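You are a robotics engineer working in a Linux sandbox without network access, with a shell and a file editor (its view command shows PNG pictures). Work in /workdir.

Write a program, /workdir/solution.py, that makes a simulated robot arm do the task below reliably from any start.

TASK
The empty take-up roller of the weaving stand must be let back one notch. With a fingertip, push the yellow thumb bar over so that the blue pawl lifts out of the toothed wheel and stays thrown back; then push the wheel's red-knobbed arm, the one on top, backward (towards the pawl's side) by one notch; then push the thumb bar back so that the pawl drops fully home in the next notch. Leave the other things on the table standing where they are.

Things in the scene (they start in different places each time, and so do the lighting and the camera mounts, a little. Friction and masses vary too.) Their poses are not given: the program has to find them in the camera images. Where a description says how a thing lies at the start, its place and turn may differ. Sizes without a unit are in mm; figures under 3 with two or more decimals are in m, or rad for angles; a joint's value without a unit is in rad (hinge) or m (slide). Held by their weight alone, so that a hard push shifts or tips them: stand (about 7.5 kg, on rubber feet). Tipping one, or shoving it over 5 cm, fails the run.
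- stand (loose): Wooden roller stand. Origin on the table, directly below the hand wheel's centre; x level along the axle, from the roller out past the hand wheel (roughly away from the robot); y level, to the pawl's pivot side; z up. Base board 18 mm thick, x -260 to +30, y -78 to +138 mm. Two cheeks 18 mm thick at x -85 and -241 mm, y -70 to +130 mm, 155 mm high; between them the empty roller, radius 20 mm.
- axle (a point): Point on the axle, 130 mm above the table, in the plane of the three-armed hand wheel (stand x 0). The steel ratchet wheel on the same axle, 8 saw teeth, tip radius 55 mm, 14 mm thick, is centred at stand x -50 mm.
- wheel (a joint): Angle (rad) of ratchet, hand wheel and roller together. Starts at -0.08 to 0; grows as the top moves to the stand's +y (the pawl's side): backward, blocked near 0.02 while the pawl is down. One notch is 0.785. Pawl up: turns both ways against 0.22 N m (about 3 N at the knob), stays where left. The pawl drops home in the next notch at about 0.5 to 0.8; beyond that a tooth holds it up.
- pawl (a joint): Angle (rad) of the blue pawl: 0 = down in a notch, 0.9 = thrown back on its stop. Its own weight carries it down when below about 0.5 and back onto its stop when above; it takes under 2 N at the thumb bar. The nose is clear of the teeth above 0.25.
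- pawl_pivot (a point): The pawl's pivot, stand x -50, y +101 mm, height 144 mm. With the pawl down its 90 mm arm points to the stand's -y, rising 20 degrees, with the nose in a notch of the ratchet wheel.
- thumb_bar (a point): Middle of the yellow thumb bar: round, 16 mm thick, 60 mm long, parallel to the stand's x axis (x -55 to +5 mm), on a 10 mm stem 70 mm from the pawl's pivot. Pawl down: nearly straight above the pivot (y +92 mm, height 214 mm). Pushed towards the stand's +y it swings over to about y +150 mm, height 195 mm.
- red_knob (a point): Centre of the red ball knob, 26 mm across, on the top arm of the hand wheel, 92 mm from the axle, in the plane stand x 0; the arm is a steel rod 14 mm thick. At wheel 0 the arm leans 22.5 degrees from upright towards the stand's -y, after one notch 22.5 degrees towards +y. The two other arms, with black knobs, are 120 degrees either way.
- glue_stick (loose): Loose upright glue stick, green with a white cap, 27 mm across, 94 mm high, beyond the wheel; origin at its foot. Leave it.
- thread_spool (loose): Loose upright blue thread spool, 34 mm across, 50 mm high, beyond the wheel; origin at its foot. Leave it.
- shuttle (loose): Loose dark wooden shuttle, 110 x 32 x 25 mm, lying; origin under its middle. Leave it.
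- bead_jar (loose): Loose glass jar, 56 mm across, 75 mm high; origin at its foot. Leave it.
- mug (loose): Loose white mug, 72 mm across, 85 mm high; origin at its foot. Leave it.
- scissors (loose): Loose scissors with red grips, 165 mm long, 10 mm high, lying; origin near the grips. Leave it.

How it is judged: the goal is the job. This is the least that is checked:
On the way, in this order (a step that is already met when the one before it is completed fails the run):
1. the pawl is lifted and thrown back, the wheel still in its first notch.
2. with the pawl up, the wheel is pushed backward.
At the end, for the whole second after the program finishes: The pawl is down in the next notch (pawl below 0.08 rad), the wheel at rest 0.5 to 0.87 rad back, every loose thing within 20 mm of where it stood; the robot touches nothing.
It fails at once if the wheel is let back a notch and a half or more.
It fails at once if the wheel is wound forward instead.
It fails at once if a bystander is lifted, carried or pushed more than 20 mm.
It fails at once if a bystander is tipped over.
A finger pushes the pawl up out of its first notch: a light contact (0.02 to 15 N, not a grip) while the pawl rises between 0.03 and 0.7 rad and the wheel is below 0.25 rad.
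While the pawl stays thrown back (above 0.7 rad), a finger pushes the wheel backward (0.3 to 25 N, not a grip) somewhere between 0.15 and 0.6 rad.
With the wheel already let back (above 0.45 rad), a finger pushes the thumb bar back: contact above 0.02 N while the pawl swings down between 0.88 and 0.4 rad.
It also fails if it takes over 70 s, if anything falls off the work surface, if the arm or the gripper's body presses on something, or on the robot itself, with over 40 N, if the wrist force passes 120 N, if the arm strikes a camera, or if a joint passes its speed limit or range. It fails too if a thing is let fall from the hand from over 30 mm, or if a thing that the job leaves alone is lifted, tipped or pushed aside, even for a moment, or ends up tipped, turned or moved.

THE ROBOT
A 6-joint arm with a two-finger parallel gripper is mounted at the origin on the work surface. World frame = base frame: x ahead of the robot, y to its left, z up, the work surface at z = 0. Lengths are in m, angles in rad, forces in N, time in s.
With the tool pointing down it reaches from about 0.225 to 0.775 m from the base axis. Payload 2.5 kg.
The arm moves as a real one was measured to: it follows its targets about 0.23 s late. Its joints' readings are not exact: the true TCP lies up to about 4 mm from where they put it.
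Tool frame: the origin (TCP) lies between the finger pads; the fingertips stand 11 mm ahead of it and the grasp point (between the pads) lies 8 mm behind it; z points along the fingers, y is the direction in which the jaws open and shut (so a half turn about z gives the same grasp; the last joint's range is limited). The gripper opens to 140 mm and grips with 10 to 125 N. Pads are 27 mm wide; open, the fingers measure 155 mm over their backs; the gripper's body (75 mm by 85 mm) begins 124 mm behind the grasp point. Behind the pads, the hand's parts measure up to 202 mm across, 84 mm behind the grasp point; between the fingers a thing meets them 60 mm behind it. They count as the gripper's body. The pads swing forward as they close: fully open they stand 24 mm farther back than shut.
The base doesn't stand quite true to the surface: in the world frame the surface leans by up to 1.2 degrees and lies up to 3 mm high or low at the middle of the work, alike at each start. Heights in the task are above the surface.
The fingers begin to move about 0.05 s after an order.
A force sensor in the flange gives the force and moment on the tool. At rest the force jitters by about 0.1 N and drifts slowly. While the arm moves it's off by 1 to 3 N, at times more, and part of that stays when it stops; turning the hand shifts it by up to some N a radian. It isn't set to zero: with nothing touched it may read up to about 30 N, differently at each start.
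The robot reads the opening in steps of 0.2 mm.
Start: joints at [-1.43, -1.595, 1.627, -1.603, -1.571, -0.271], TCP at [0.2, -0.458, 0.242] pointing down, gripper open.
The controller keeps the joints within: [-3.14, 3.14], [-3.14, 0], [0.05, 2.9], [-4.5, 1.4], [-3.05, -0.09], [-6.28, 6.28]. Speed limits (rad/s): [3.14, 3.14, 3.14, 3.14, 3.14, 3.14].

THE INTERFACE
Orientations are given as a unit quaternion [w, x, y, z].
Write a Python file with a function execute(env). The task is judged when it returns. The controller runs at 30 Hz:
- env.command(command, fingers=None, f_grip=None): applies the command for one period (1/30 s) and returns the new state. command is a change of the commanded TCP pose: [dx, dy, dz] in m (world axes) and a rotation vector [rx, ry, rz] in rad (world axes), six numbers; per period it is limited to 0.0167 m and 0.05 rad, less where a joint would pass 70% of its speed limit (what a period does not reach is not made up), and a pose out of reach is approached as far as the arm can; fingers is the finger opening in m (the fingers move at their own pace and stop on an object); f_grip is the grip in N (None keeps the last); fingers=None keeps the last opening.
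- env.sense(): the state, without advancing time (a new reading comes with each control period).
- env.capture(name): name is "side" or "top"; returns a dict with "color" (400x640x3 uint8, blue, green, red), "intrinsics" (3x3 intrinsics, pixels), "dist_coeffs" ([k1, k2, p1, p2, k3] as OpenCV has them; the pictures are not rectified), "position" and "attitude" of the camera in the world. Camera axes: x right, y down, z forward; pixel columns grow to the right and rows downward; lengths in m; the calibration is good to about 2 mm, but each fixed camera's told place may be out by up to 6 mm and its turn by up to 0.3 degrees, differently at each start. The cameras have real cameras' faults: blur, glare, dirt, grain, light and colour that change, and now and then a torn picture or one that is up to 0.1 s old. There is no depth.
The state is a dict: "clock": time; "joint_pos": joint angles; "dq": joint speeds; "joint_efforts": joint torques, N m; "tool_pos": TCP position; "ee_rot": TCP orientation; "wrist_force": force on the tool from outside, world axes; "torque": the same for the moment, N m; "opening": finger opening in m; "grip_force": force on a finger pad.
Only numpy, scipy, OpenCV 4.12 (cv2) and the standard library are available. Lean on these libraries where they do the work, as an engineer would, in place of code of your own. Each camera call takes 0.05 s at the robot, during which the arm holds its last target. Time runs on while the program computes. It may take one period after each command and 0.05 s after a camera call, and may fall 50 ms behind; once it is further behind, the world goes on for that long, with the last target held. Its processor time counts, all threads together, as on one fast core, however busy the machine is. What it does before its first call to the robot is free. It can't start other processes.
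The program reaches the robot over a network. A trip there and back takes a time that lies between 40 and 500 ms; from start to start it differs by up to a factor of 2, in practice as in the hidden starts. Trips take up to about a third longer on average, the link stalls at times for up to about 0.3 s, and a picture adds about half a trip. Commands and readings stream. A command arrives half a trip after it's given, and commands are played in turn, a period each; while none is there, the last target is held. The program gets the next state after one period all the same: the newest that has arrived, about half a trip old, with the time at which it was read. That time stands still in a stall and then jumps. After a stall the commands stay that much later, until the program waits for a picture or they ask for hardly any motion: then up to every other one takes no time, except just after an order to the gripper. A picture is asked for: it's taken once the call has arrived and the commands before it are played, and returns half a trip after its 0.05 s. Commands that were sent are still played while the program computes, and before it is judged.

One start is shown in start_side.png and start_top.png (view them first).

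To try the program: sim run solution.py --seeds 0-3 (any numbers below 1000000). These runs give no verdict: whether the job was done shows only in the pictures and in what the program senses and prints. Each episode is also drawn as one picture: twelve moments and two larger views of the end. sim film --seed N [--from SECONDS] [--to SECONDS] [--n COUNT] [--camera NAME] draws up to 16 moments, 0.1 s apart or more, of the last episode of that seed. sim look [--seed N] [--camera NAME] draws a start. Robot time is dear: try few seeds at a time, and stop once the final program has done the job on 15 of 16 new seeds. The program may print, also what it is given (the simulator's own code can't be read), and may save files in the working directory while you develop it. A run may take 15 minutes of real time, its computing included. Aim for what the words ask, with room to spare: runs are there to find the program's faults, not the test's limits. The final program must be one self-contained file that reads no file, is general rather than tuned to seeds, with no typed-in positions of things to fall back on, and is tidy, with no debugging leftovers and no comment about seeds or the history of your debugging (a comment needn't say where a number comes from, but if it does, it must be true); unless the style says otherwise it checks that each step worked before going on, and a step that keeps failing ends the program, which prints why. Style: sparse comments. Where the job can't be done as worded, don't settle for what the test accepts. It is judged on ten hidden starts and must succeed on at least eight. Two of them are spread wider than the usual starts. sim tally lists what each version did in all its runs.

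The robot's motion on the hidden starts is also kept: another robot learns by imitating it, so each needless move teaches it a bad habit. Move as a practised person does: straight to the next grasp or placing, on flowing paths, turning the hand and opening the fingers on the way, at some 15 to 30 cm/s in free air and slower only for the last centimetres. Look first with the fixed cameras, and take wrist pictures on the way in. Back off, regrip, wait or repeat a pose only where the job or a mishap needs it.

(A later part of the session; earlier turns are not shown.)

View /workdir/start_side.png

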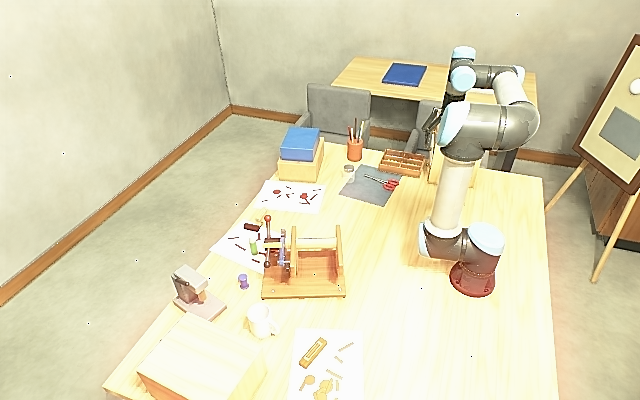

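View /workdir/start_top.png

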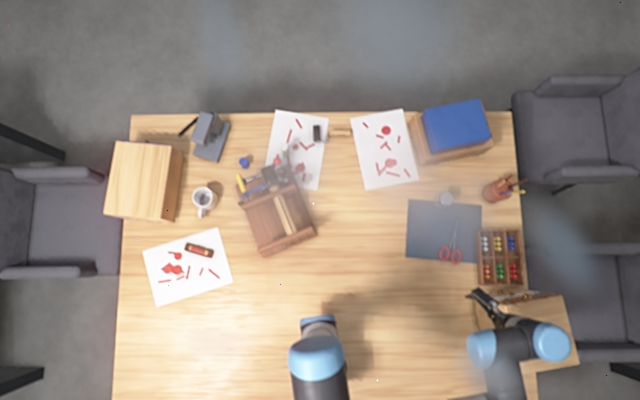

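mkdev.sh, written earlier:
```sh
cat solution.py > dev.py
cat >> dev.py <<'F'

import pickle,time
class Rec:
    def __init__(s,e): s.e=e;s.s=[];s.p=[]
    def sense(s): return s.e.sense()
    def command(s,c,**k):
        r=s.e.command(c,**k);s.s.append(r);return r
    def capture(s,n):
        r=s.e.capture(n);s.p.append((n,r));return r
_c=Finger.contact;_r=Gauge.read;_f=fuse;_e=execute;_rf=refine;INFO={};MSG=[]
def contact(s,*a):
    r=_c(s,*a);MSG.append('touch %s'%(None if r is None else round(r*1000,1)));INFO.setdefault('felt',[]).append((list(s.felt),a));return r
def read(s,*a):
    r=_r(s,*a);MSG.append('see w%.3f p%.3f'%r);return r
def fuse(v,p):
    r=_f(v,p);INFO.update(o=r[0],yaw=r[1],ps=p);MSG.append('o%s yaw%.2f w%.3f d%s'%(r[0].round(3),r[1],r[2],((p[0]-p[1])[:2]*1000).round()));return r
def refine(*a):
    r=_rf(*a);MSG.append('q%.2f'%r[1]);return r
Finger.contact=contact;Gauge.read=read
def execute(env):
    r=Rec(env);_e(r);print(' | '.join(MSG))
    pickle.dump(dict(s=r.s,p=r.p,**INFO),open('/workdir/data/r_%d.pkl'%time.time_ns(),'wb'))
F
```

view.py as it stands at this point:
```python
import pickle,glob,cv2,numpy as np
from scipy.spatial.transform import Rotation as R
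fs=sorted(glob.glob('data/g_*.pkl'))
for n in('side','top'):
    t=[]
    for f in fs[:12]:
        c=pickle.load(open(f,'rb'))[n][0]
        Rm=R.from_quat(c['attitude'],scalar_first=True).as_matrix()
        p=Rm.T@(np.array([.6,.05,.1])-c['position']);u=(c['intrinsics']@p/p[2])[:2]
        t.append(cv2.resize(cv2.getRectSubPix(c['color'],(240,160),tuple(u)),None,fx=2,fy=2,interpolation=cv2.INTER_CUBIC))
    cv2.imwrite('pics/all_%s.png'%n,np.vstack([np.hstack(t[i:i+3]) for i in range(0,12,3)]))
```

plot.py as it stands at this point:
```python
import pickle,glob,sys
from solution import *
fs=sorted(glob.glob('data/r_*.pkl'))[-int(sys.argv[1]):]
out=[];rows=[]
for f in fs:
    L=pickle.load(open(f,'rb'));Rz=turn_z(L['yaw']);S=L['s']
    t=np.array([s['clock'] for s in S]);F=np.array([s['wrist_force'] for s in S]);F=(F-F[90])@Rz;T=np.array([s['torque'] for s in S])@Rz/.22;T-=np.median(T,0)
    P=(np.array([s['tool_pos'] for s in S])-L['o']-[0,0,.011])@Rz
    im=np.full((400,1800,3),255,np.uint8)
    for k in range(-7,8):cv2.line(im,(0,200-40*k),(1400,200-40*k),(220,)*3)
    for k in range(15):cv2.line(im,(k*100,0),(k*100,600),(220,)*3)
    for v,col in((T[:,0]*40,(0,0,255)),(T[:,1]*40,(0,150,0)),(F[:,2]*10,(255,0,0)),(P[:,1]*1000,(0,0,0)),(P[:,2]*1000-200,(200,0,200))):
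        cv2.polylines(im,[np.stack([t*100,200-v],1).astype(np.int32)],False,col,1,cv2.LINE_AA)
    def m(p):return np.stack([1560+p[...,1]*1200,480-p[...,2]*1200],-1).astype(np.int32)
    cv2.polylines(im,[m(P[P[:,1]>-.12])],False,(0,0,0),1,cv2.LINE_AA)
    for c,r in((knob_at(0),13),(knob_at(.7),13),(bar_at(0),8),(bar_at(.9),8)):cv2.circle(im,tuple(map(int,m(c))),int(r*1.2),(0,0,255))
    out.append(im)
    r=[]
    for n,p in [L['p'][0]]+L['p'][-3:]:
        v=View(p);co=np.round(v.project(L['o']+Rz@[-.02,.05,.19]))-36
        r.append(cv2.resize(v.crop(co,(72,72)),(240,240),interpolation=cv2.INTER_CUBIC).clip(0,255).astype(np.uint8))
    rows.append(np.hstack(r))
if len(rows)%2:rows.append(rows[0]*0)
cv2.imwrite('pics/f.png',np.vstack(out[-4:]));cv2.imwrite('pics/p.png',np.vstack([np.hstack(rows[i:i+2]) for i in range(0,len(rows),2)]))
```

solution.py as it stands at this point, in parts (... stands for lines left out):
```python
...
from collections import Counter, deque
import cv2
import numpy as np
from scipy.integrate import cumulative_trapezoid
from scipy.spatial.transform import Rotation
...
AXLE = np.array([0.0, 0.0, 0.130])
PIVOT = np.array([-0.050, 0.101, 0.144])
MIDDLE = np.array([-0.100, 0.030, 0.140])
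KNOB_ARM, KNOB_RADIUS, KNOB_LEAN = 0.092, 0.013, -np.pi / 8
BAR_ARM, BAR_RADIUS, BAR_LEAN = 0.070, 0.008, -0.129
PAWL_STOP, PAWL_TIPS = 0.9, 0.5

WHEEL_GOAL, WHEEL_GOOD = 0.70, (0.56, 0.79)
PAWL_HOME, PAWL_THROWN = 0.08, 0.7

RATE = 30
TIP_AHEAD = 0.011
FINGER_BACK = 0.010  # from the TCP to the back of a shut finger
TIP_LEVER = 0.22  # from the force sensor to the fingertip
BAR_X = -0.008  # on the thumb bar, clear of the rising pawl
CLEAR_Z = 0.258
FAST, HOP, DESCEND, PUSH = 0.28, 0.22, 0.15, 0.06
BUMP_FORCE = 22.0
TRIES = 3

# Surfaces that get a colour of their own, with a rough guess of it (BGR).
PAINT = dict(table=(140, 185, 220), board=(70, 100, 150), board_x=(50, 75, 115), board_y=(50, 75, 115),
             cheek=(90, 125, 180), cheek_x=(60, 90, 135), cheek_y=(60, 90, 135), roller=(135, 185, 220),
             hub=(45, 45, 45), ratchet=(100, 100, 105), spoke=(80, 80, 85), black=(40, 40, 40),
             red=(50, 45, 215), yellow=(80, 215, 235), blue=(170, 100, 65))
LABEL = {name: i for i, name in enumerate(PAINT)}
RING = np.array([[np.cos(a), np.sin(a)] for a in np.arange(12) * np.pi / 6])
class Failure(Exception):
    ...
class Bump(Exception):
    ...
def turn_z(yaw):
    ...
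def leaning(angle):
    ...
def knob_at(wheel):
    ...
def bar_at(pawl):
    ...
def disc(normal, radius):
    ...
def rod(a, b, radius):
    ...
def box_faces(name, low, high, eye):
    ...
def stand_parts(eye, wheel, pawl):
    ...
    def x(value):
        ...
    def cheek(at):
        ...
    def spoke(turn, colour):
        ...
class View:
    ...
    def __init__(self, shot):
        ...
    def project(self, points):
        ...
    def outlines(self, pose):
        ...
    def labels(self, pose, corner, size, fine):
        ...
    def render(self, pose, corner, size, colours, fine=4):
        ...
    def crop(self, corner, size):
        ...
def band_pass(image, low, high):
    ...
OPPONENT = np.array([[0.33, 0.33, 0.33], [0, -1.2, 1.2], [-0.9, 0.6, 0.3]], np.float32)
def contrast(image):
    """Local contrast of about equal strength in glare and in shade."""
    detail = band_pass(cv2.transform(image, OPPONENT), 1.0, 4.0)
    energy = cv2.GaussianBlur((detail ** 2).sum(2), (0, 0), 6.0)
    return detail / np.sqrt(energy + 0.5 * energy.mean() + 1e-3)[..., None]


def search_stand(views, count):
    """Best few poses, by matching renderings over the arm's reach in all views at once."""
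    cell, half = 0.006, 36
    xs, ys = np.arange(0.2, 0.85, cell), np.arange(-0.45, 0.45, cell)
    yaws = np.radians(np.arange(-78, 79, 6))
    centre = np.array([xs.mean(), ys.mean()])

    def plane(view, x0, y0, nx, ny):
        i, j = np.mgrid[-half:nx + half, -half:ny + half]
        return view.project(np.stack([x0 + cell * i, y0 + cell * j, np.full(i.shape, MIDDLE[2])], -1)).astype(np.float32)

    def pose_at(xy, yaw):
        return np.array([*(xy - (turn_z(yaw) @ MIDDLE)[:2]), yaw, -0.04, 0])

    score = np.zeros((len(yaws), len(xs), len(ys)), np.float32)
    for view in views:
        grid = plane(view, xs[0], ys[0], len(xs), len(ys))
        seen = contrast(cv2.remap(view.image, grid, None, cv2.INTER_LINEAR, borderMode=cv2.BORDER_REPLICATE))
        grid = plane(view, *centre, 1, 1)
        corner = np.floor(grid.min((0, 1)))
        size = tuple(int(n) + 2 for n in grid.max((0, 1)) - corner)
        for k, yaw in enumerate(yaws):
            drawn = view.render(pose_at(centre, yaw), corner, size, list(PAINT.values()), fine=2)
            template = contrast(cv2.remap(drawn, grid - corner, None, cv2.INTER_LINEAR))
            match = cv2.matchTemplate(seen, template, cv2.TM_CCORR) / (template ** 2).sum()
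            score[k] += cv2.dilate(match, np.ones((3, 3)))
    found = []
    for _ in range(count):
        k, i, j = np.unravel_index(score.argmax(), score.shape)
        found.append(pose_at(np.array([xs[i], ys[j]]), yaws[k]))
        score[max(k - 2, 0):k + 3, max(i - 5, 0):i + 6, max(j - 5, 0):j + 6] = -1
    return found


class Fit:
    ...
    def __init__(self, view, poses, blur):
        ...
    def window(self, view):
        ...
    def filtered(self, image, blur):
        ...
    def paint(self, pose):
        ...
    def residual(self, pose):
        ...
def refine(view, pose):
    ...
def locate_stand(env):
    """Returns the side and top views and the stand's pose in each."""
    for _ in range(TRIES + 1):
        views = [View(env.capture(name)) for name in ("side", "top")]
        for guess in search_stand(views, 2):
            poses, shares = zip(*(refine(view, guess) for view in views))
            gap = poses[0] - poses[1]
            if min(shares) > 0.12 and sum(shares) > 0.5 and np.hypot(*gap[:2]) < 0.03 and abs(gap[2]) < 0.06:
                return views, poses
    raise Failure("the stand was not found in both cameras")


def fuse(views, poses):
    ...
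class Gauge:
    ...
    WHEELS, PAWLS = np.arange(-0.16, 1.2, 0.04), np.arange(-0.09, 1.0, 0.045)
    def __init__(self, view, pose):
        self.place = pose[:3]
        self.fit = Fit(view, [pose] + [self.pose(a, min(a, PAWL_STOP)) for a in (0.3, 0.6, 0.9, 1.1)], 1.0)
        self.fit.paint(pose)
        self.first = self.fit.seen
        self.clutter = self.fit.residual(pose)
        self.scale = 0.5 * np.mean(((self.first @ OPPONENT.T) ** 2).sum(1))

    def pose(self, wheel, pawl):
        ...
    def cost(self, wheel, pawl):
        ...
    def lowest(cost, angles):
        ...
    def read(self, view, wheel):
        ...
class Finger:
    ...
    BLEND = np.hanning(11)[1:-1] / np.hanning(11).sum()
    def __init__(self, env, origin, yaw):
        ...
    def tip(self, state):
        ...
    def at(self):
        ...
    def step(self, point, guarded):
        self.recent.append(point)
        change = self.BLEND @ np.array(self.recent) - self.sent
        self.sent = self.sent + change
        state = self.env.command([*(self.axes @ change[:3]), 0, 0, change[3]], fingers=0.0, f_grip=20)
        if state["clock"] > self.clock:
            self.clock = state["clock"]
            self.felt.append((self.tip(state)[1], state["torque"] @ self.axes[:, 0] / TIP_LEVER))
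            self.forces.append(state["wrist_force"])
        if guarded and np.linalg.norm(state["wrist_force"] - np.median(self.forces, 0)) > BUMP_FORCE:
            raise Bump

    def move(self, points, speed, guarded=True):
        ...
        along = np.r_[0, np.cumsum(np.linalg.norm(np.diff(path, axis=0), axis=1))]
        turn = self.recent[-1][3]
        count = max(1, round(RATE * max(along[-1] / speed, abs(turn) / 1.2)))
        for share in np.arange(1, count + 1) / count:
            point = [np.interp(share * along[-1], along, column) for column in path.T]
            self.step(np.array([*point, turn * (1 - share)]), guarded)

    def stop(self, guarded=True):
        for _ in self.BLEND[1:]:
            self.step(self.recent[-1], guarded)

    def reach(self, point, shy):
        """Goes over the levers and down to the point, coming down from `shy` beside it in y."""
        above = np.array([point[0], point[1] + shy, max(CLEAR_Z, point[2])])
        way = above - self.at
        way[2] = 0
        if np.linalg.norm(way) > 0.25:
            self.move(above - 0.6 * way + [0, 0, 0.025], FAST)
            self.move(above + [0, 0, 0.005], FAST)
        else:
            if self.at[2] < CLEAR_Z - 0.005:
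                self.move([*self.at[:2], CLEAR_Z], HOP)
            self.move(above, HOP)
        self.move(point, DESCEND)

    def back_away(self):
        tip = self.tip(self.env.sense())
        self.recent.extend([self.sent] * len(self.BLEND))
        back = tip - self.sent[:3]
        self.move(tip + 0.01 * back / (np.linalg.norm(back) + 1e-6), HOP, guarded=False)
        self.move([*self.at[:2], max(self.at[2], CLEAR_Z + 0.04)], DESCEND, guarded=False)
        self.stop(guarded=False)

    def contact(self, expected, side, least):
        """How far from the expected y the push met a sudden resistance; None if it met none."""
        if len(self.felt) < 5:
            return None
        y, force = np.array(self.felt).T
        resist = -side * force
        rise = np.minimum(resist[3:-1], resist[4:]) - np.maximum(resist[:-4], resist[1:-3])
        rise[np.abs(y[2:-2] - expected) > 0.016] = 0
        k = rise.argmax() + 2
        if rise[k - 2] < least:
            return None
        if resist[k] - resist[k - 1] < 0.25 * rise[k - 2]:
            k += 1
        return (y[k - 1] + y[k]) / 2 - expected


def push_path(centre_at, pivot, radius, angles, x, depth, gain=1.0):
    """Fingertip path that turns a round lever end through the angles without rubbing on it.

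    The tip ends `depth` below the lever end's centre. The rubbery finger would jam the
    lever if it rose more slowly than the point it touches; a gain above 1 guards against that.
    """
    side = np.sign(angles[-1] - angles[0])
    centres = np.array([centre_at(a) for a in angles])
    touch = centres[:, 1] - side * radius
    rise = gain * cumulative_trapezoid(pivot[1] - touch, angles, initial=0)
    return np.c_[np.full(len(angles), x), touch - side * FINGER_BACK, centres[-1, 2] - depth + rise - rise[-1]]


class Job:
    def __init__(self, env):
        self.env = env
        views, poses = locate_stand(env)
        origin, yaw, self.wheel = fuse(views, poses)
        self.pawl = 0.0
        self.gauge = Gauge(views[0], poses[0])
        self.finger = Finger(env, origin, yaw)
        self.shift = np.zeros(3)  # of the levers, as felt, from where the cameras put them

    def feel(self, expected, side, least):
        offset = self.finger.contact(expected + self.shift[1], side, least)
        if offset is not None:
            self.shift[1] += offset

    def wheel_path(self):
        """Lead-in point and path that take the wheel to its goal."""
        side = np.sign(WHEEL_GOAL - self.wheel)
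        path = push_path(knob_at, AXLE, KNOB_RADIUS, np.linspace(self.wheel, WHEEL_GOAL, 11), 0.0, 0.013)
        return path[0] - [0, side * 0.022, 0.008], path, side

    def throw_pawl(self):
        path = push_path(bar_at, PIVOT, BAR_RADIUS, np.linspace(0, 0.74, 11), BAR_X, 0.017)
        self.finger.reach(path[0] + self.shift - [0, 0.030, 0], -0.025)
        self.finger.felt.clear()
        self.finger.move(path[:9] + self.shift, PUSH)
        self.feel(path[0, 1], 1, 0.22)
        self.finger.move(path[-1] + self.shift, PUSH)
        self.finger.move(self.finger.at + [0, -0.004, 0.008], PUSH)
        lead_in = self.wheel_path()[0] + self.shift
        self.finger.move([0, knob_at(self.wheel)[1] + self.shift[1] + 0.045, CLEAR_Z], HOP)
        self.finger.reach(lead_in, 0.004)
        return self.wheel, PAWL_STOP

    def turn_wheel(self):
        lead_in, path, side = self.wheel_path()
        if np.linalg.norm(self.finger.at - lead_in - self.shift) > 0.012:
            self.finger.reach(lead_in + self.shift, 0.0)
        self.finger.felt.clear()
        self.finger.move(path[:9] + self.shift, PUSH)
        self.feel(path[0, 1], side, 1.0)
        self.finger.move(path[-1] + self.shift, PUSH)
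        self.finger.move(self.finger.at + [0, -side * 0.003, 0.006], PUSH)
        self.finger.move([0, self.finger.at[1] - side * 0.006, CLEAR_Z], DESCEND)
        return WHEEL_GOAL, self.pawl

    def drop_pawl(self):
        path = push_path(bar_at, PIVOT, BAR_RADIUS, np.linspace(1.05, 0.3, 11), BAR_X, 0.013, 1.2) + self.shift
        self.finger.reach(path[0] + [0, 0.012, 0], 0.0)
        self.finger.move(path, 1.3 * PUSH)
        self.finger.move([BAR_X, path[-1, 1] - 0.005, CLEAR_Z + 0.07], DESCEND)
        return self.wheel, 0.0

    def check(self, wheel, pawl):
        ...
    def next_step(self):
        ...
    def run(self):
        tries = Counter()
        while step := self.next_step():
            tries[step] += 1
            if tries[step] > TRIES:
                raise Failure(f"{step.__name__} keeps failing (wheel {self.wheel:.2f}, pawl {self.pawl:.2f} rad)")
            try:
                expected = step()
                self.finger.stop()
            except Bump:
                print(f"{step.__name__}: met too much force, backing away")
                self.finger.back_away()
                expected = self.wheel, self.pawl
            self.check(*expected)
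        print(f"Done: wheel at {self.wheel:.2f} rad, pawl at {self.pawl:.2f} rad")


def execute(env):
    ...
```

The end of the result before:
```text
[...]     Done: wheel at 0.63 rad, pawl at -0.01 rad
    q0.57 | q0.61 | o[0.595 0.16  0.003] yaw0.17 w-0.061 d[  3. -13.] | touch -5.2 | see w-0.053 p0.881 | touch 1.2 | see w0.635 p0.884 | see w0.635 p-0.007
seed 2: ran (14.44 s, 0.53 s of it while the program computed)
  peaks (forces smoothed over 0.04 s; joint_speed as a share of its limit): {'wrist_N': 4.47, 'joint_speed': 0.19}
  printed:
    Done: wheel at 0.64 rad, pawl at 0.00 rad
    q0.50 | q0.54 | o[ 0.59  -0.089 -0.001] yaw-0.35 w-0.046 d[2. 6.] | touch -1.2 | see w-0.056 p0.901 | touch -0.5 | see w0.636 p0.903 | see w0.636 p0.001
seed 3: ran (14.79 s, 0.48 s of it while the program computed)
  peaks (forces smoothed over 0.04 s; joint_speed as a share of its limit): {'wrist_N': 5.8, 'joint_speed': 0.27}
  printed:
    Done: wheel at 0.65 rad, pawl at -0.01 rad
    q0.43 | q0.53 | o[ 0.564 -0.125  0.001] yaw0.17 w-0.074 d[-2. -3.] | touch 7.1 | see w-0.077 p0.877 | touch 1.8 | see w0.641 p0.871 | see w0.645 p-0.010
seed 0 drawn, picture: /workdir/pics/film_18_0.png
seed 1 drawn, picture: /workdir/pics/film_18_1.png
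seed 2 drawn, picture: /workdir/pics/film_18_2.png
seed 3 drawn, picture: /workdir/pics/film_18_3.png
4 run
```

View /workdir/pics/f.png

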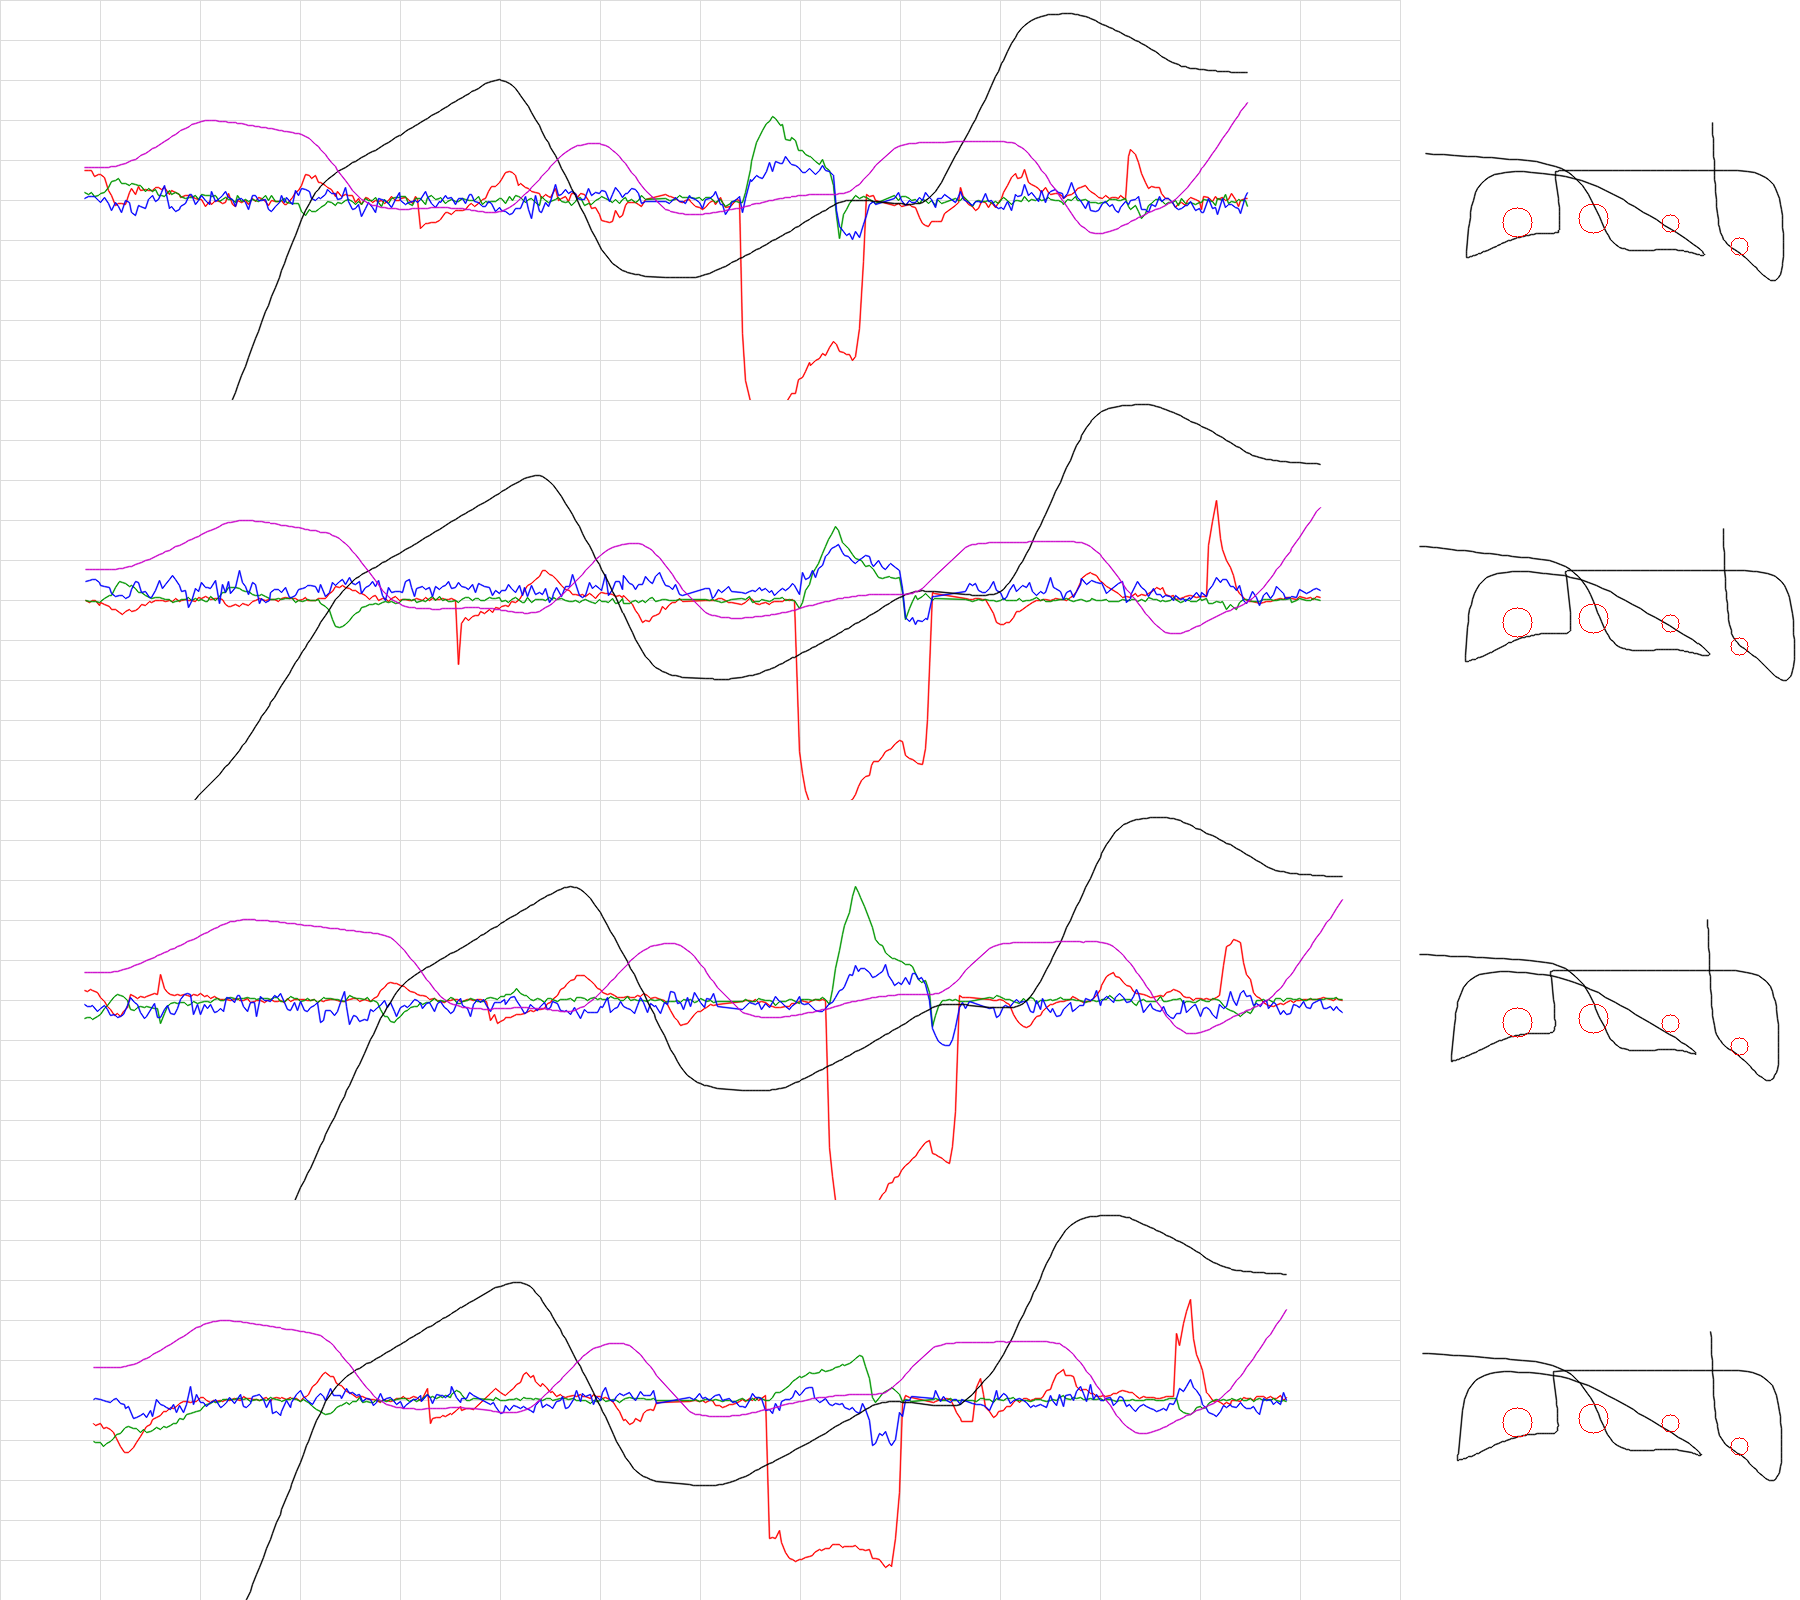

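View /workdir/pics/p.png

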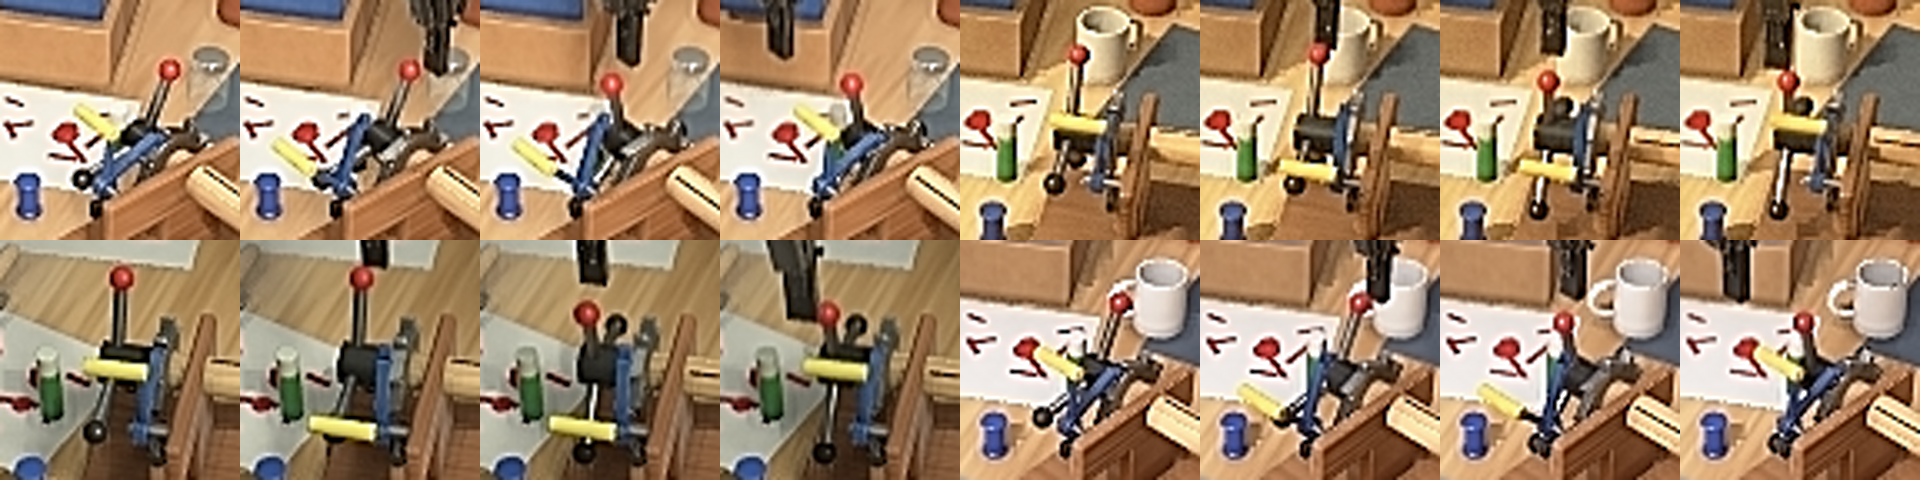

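```bash
cd /workdir; python3 - <<'E'
v=open('solution.py').read()
def rep(a,b):
    global v
    assert v.count(a)==1,a
    v=v.replace(a,b)
rep("WHEEL_GOAL, WHEEL_GOOD = 0.70, (0.56, 0.79)","WHEEL_GOAL, WHEEL_GOOD = 0.68, (0.56, 0.78)")
rep("BUMP_FORCE = 22.0\n","GIVE = 0.005  # of the wheel's push, lost to the finger's give and the rounded stop\nRETRY_REACH = 0.006  # each repeat of a push goes this much further\nBUMP_FORCE = 22.0\n")
rep("""        self.first = self.fit.seen
""","")
rep("((self.first @","((self.fit.seen @")
rep("""            self.move(above - 0.6 * way + [0, 0, 0.025], FAST)
            self.move(above + [0, 0, 0.005], FAST)
""","""            self.move([above - 0.65 * way + [0, 0, 0.025], above + [0, 0, 0.005]], FAST)
""")
rep("def throw_pawl(self):","def throw_pawl(self, further):")
rep("def turn_wheel(self):","def turn_wheel(self, further):")
rep("def drop_pawl(self):","def drop_pawl(self, further):")
rep("""0.22)
        self.finger.move(path[-1] + self.shift, PUSH)""","""0.22)
        self.finger.move(path[-1] + self.shift + [0, further / 2, 0], PUSH)""")
rep("""1.0)
        self.finger.move(path[-1] + self.shift, PUSH)""","""1.0)
        self.finger.move(path[-1] + self.shift + [0, side * (GIVE + further), 0], PUSH)""")
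rep("""        self.finger.reach(path[0] + [0, 0.012, 0], 0.0)
""","""        path[-1, 1] -= further
        self.finger.reach(path[0] + [0, 0.012, 0], 0.0)
""")
rep("expected = step()","expected = step(RETRY_REACH * (tries[step] - 1))")
rep("# each repeat of a push goes this much further","# a repeated push goes further, in steps of up to this")
rep('''        """Goes over the levers and down to the point, coming down from `shy` beside it in y."""''','''        """Goes over the levers and down to the point, starting the descent `shy` off it in y."""''')
rep("def reach(self, point, shy):","def reach(self, point, shy=0.0):")
rep("self.shift, 0.0)","self.shift)");rep("[0, 0.012, 0], 0.0)","[0, 0.012, 0])")
rep("""        lead_in = self.wheel_path()[0] + self.shift
""","")
rep("self.finger.reach(lead_in, 0.004)","self.finger.reach(self.wheel_path()[0] + self.shift, 0.004)")
rep('''class Job:
''','''class Job:
    """Each step returns the wheel and pawl angles it should have left behind."""

''')
open('solution.py','w').write(v)
E
cat > t3.py <<'E'
import pickle,glob
from solution import *
np.set_printoptions(precision=3,suppress=True,linewidth=200)
G=[pickle.load(open(f,'rb')) for f in sorted(glob.glob('data/g_*.pkl'))]
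sift=cv2.SIFT_create();vs=[]
for n in('side','top'):
    im=cv2.imread('start_%s.png'%n);k1,d1=sift.detectAndCompute(im,None);best=None
    for d in G:
        s=d[n][0];v=View(s);k2,d2=sift.detectAndCompute(s['color'],None)
        m=[a for a,b in cv2.BFMatcher().knnMatch(d1,d2,k=2) if a.distance<.8*b.distance]
        p2=np.array([k2[a.trainIdx].pt for a in m]);p1=np.array([k1[a.queryIdx].pt for a in m])
        r=np.c_[cv2.undistortPoints(p2[:,None],v.K,v.dist)[:,0],np.ones(len(m))]@v.axes.T;X=v.eye-r*(v.eye[2]/r[:,2:])
        ok=(abs(X[:,1])<.8)&(X[:,0]<.85)&(X[:,0]>.2)
        if ok.sum()<8:continue
        o,rv,tv,inl=cv2.solvePnPRansac(X[ok],p1[ok],v.K,v.dist,reprojectionError=1.2)
        if o and(best is None or len(inl)>best[0]):best=(len(inl),rv,tv,s)
    Rm=cv2.Rodrigues(best[1])[0].T;s=dict(best[3],color=im,position=-Rm@best[2][:,0],attitude=np.roll(Rotation.from_matrix(Rm).as_quat(),1));print(best[0],s['position']);vs.append(View(s))
for c in search_stand(vs,3):print(c,[refine(v,c) for v in vs])
print('wrong-candidate shares and torn pictures')
for d in G:
    vs=[View(d[n][0]) for n in('side','top')];c=search_stand(vs,2);r=[refine(v,c[1]) for v in vs];print(np.array([r[0][1],r[1][1]]),(r[0][0]-r[1][0])[:3],(c[0]-r[1][0])[:3])
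E
OMP_NUM_THREADS=1 python3 t3.py
sh mkdev.sh
python3 - <<'E'
v=open('/workdir/dev.py').read()
open('/workdir/inj1.py','w').write(v+'''
_f2=fuse
def fuse(v,p):
    o,y,w=_f2(v,p);return o+turn_z(y)@[.008,-.009,.006],y,w
GIVE=-0.009
''')
open('/workdir/inj2.py','w').write(v+'''
_f2=fuse
def fuse(v,p):
    o,y,w=_f2(v,p);return o+turn_z(y)@[-.008,.009,-.006],y,w
_t=Job.turn_wheel
def turn_wheel(s,f): return _t(s,f if f else 0.016)
Job.turn_wheel=turn_wheel
''')
E
sim run inj1.py --seeds 4-4;sim run inj2.py --seeds 5-5; python3 plot.py 2
```

View /workdir/pics/f.png

```text
seed 4: ran (18.28 s, 0.58 s of it while the program computed)
  peaks (forces smoothed over 0.04 s; joint_speed as a share of its limit): {'wrist_N': 1.34, 'joint_speed': 0.19}
  printed:
    Stopped: throw_pawl keeps failing (wheel -0.04, pawl 0.48 rad)
    q0.28 | q0.60 | o[ 0.609 -0.089 -0.002] yaw-0.31 w-0.037 d[4. 9.] | touch -3.0 | see w-0.047 p-0.006 | see w-0.044 p-0.012 | touch None | see w-0.045 p-0.013 | see w-0.048 p-0.011 | touch None | see w-0.043 p0.484 | see w-0.042 p0.481
seed 4 drawn, picture: /workdir/pics/film_19_4.png
1 run
seed 5: ran (17.42 s, 0.49 s of it while the program computed)
  peaks (forces smoothed over 0.04 s; joint_speed as a share of its limit): {'wrist_N': 7.41, 'joint_speed': 0.21}
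  printed:
    Done: wheel at 0.63 rad, pawl at 0.00 rad
    q0.59 | q0.59 | o[0.537 0.01  0.   ] yaw0.01 w-0.080 d[ 2. -0.] | touch -9.8 | see w-0.098 p0.882 | touch 0.5 | see w0.823 p0.892 | see w0.823 p0.893 | touch None | see w0.619 p0.891 | see w0.633 p0.001
seed 5 drawn, picture: /workdir/pics/film_20_5.png
1 run
Traceback (most recent call last):
  File "/workdir/t3.py", line 17, in <module>
    Rm=cv2.Rodrigues(best[1])[0].T;s=dict(best[3],color=im,position=-Rm@best[2][:,0],attitude=np.roll(Rotation.from_matrix(Rm).as_quat(),1));print(best[0],s['position']);vs.append(View(s))
                     ~~~~^^^
TypeError: 'NoneType' object is not subscriptable
```

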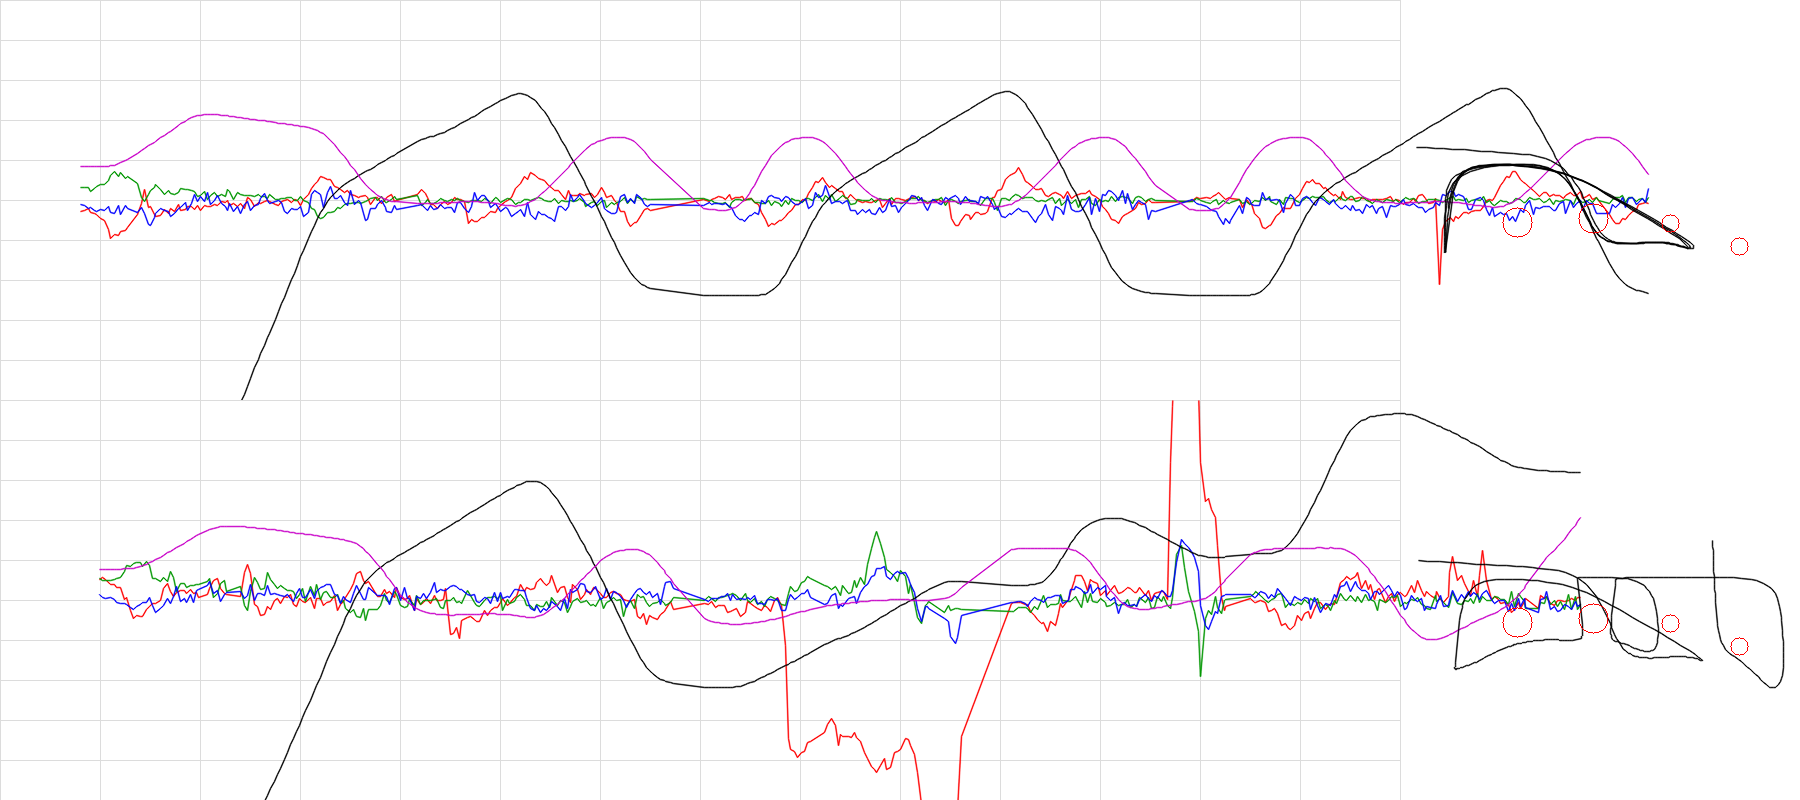

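```bash
cd /workdir; cat > t4.py <<'E'
import pickle,glob
from solution import *
np.set_printoptions(precision=2,suppress=True,linewidth=220)
ims=[]
for f in sorted(glob.glob('data/r_*.pkl')):
    L=pickle.load(open(f,'rb'));Rz=turn_z(L['yaw']);S=L['s']
    t,i=np.unique([s['clock'] for s in S],return_index=True);S=[S[k] for k in i]
    T=np.array([s['torque'] for s in S])@Rz[:,0]/.22;P=(np.array([s['tool_pos'] for s in S])-L['o'])@Rz;y=P[:,1]
    a=np.zeros_like(y);a[1:-1]=2*np.diff(np.diff(y)/np.diff(t))/(t[2:]-t[:-2])
    m=(P[:,2]>.245)&(t>4);k=np.polyfit(a[m],T[m],1);print(k,T[m].std(),(T[m]-np.polyval(k,a[m])).std())
    j=np.argmax(y>.02);sl=slice(j,j+70);im=np.full((200,1400,3),255,np.uint8)
    for v,c in((T-k[1],(0,0,255)),(T+.45*a-k[1],(0,0,0)),((y-.074)*20,(0,200,0))):cv2.polylines(im,[np.stack([(t[sl]-t[j])*550,100-v[sl]*100],1).astype(np.int32)],False,c,1,cv2.LINE_AA)
    ims.append(im)
cv2.imwrite('pics/f.png',np.vstack(ims))
E
python3 t4.py
sed -i "s/k1,d1=sift.detectAndCompute(im,None)/eq=lambda x:cv2.createCLAHE(3,(8,8)).apply(cv2.equalizeHist(x[...,0].copy()));k1,d1=sift.detectAndCompute(eq(im),None)/; s/sift.detectAndCompute(s\['color'\],None)/sift.detectAndCompute(eq(s['color']),None)/; s/X\[:,0\]>.2)/X[:,0]>-.2)/; s/reprojectionError=1.2/reprojectionError=1.5,iterationsCount=3000/" t3.py; OMP_NUM_THREADS=1 python3 t3.py
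```

View /workdir/pics/f.png

```text
[-0.89  1.37] 0.312008228493216 0.09098306406596228
[-0.87 -0.05] 0.2975228188175599 0.04701792104120306
[-0.91 -0.08] 0.30393784844656546 0.029827248102426124
[-0.92  1.82] 0.30556671562362664 0.05269224951316101
[-0.89 -0.82] 0.3210097700692026 0.07089907219936022
[-0.89 -6.34] 0.3486481420227187 0.11760788418145439
26 [0.158 1.043 1.103]
44 [0.407 0.013 1.451]
[ 0.676  0.187  0.419 -0.04   0.   ] [(array([ 0.681,  0.187,  0.375, -0.075,  0.   ]), np.float32(0.510635)), (array([ 0.685,  0.19 ,  0.37 , -0.094,  0.   ]), np.float32(0.57759035))]
[ 0.693  0.131  0.105 -0.04   0.   ] [(array([ 0.691,  0.158,  0.232, -0.1  ,  0.   ]), np.float32(0.10784876)), (array([ 0.686,  0.142,  0.115, -0.1  ,  0.   ]), np.float32(0.058562636))]
[ 0.526 -0.292  1.361 -0.04   0.   ] [(array([ 0.531, -0.283,  1.341,  0.009,  0.   ]), np.float32(0.07949203)), (array([ 0.524, -0.295,  1.449,  0.02 ,  0.   ]), np.float32(0.13303196))]
wrong-candidate shares and torn pictures
[0.373 0.313] [-0.017 -0.003 -0.037] [-0.018 -0.004 -0.089]
[0.232 0.134] [0.001 0.006 0.034] [-0.01   0.039  0.075]
[0.097 0.189] [-0.002  0.031  0.181] [-0.005  0.024 -0.079]
[0.467 0.522] [0.002 0.005 0.007] [-0.003  0.007  0.049]
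[0.26  0.189] [-0.003 -0.02   0.032] [-0.004 -0.049 -0.07 ]
[0.064 0.123] [ 0.009  0.014 -0.029] [-0.018  0.132 -0.099]
[0.077 0.135] [-0.011 -0.022 -0.028] [-0.04   0.277 -2.086]
[0.115 0.069] [-0.004  0.015 -0.071] [-0.03   0.07  -0.029]
[0.376 0.094] [-0.003 -0.027  0.001] [-0.002 -0.042 -0.009]
[0.155 0.125] [-0.02   0.007  0.003] [-0.396  0.394  0.449]
[0.08  0.136] [-0.005 -0.016 -0.052] [-0.009 -0.025 -0.183]
[0.381 0.326] [-0.009  0.004 -0.046] [-0.018 -0.006 -0.113]
```

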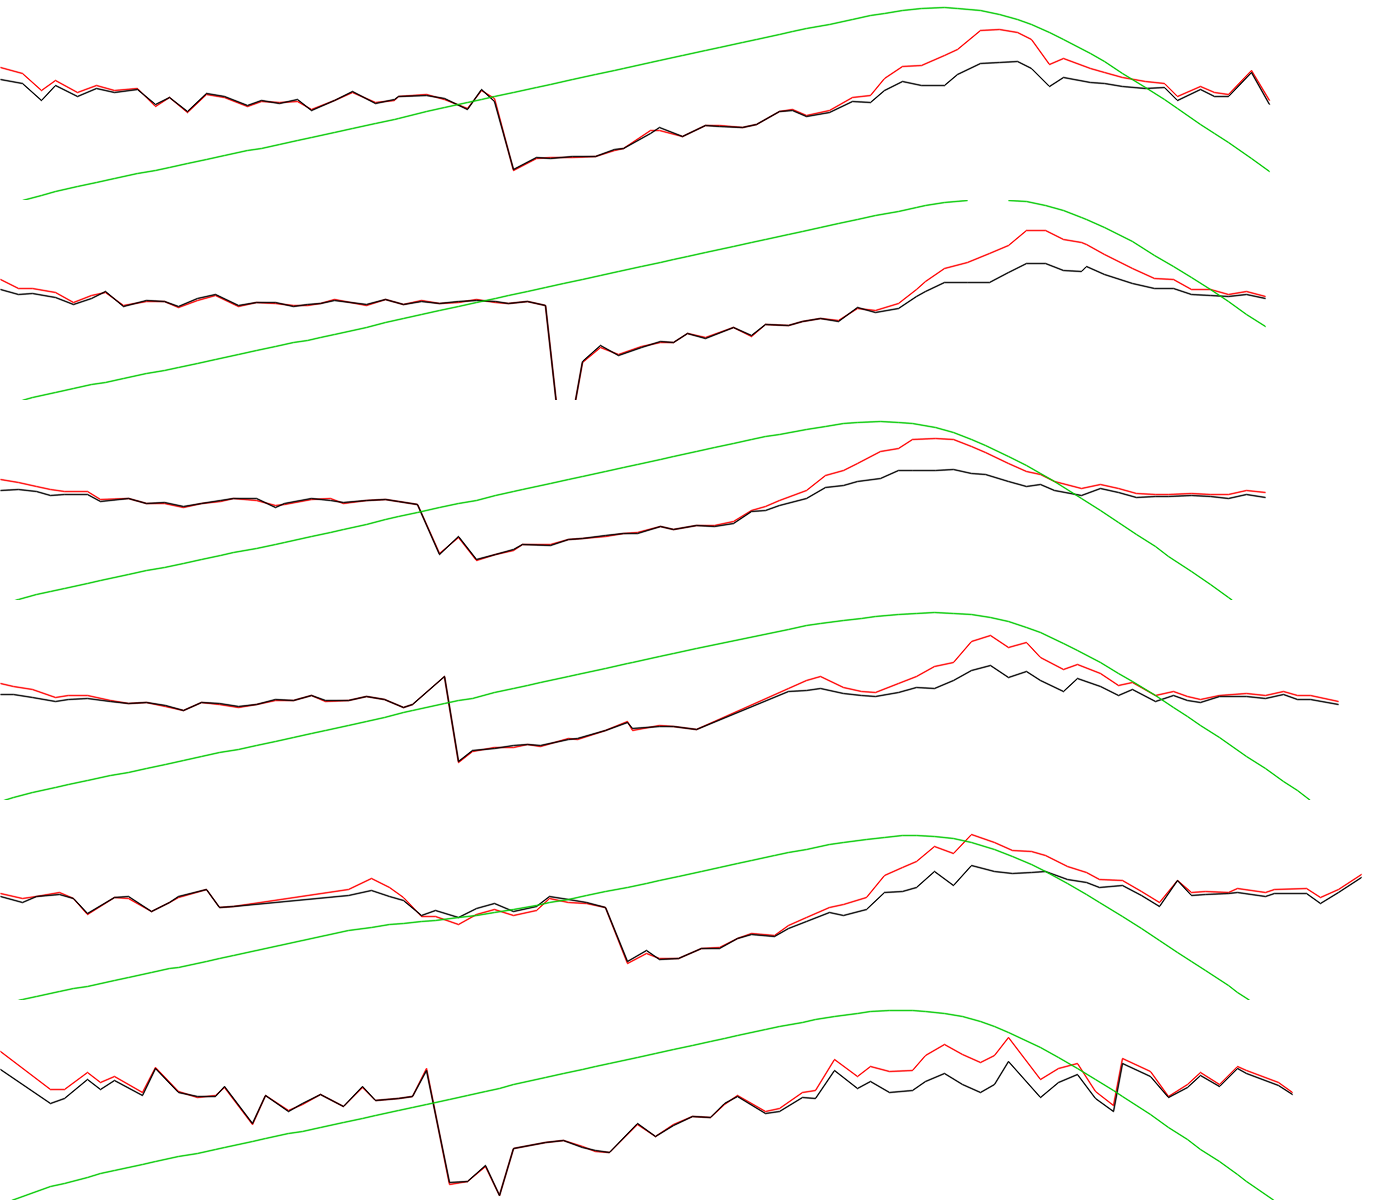

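```bash
cd /workdir; python3 - <<'E'
v=open('solution.py').read()
def rep(a,b):
    global v
    assert v.count(a)==1,a
    v=v.replace(a,b)
def between(a,b,new):
    global v
    i=v.index(a);j=v.index(b,i);v=v[:i]+new+v[j:]
rep("BAR_X =","HAND_MASS = 0.89  # apparent, at the fingertip\nBAR_X =")
rep("self.felt.append((self.tip(state)[1],","self.felt.append((self.clock, self.tip(state)[1],")
between("    def contact(","\n\ndef push_path",'''    def contact(self, expected, side, least):
        """How far from the expected y the push met a sudden resistance; None if it met none."""
        if len(self.felt) < 9:
            return None
        t, y, force = np.array(self.felt).T
        acceleration = 2 * np.diff(np.diff(y) / np.diff(t)) / (t[2:] - t[:-2])
        resist = -side * (force[1:-1] + HAND_MASS * acceleration)
        rise = np.correlate(resist, [-1 / 4] * 4 + [1 / 3] * 3)
        before, after = y[4:-4] - expected, y[5:-3] - expected
        offsets = np.clip(0, np.minimum(before, after), np.maximum(before, after))
        rise[np.abs(offsets) > 0.022] = 0
        return offsets[rise.argmax()] if rise.max() > least else None
''')
between("    def feel(","    def wheel_path",'''    def push(self, path, least, further):
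        """Follows the path, moving its end by however early or late the lever was met."""
        side = np.sign(path[-1, 1] - path[0, 1])
        self.finger.felt.clear()
        self.finger.move(path[:-2] + self.shift, PUSH)
        for _ in range(RATE // 2):
            offset = self.finger.contact(path[0, 1] + self.shift[1], side, least)
            if offset is not None:
                self.shift[1] += offset
                break
            self.finger.hold(1)
        self.finger.move(path[-1] + self.shift + [0, side * further, 0], PUSH)
        self.finger.move(self.finger.at + [0, -side * 0.003, 0.007], PUSH)

''')
between("        self.finger.felt.clear()\n        self.finger.move(path[:9]","        self.finger.move([0, knob_at","        self.push(path, 0.3, further)\n")
between("        self.finger.felt.clear()\n        self.finger.move(path[:9]","        self.finger.move([0, self.finger.at","        self.push(path, 1.2, GIVE + further)\n")
rep('''    def stop(self, guarded=True):
        for _ in self.BLEND[1:]:
''','''    def hold(self, periods=len(BLEND) - 1, guarded=True):
        for _ in range(periods):
''')
rep("self.stop(guarded","self.hold(guarded");rep("self.finger.stop()","self.finger.hold()")
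rep("# a repeated push goes further, in steps of up to this","# each repeat of a push goes this much further")
rep('''def search_stand(views, count):
    """Best few poses,''','''def search_stand(views):
    """Rough pose,''')
between("    found = []","\n\nclass Fit",'''    k, i, j = np.unravel_index(score.argmax(), score.shape)
    return pose_at(np.array([xs[i], ys[j]]), yaws[k])
''')
between("        for guess in search","    raise Failure(\"the stand",'''        guess = search_stand(views)
        poses, shares = zip(*(refine(view, guess) for view in views))
        gap = poses[0] - poses[1]
        if min(shares) > 0.12 and sum(shares) > 0.55 and np.hypot(*gap[:2]) < 0.03 and abs(gap[2]) < 0.06:
            return views, poses
''')
open('solution.py','w').write(v)
E
cat > t5.py <<'E'
import pickle,glob
from solution import *
np.set_printoptions(precision=4,suppress=True,linewidth=220)
class F:pass
for f in sorted(glob.glob('data/r_*.pkl')):
    L=pickle.load(open(f,'rb'));Rz=turn_z(L['yaw']);S=L['s'];t,i=np.unique([s['clock'] for s in S],return_index=True);S=[S[k] for k in i]
    T=np.array([s['torque'] for s in S])@Rz[:,0]/.22;y=((np.array([s['tool_pos'] for s in S])-L['o'])@Rz)[:,1];o=[]
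    for felt,a in L['felt']:
        fo=np.array(felt);k=[np.abs(T-x).argmin() for x in fo[:,-1]];g=F();g.felt=list(np.c_[t[k],fo[:,-2:]]);r=Finger.contact(g,a[0],a[1],.3);o.append(r and round(r*1000,1))
    print(o)
for f in sorted(glob.glob('data/g_*.pkl')):
    d=pickle.load(open(f,'rb'));vs=[View(d[n][0]) for n in('side','top')];c=search_stand(vs);o=[]
    for v in vs:p=refine(v,c)[0];o.append((refine(v,p)[0]-p)[:4])
    print(*o)
    for n in('side','top'):
        I=[s['color'].mean(2).astype(np.float32) for s in d[n]]
        for a,b in((0,1),(1,2)):
            sh=np.array([cv2.phaseCorrelate(cv2.GaussianBlur(I[a],(0,0),1)[r:r+20].copy(),cv2.GaussianBlur(I[b],(0,0),1)[r:r+20].copy())[0][0] for r in range(100,400,20)])
            if abs(sh).max()>1:print(n,a,b,sh.round(1))
E
OMP_NUM_THREADS=1 python3 t5.py
```

```text
[np.float64(1.6), np.float64(-1.9)]
[np.float64(4.1), np.float64(0.5)]
[np.float64(-4.0), np.float64(0.2)]
[np.float64(-0.5), np.float64(0.0)]
[None, None, None]
[np.float64(-8.5), np.float64(1.4), None]
[-0.0001 -0.      0.0004 -0.0003] [-0.     -0.0001 -0.0002  0.0006]
[-0.     -0.     -0.0002  0.0004] [ 0.      0.      0.0001 -0.0001]
[ 0.      0.0001  0.0011 -0.0017] [ 0.     -0.     -0.0009 -0.0003]
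[-0.     -0.     -0.0006  0.0008] [ 0.      0.      0.0005 -0.0009]
[-0.     -0.     -0.0005  0.0011] [ 0.0001 -0.     -0.0005  0.001 ]
[ 0.      0.      0.0001 -0.0005] [ 0.      0.      0.0002 -0.0007]
[ 0.0002 -0.      0.0004 -0.0037] [ 0.     -0.     -0.0002  0.0001]
[ 0.     -0.0001 -0.0003  0.0025] [ 0.      0.      0.     -0.0003]
[-0.0001  0.     -0.0002 -0.0009] [0.     0.     0.0004 0.0018]
[0.     0.     0.0001 0.0018] [ 0.      0.0001  0.0003 -0.001 ]
[ 0.      0.      0.0003 -0.0007] [-0.     -0.     -0.0003  0.0002]
[-0.0001  0.0001 -0.0004  0.0012] [-0.     -0.     -0.0005 -0.0001]
```

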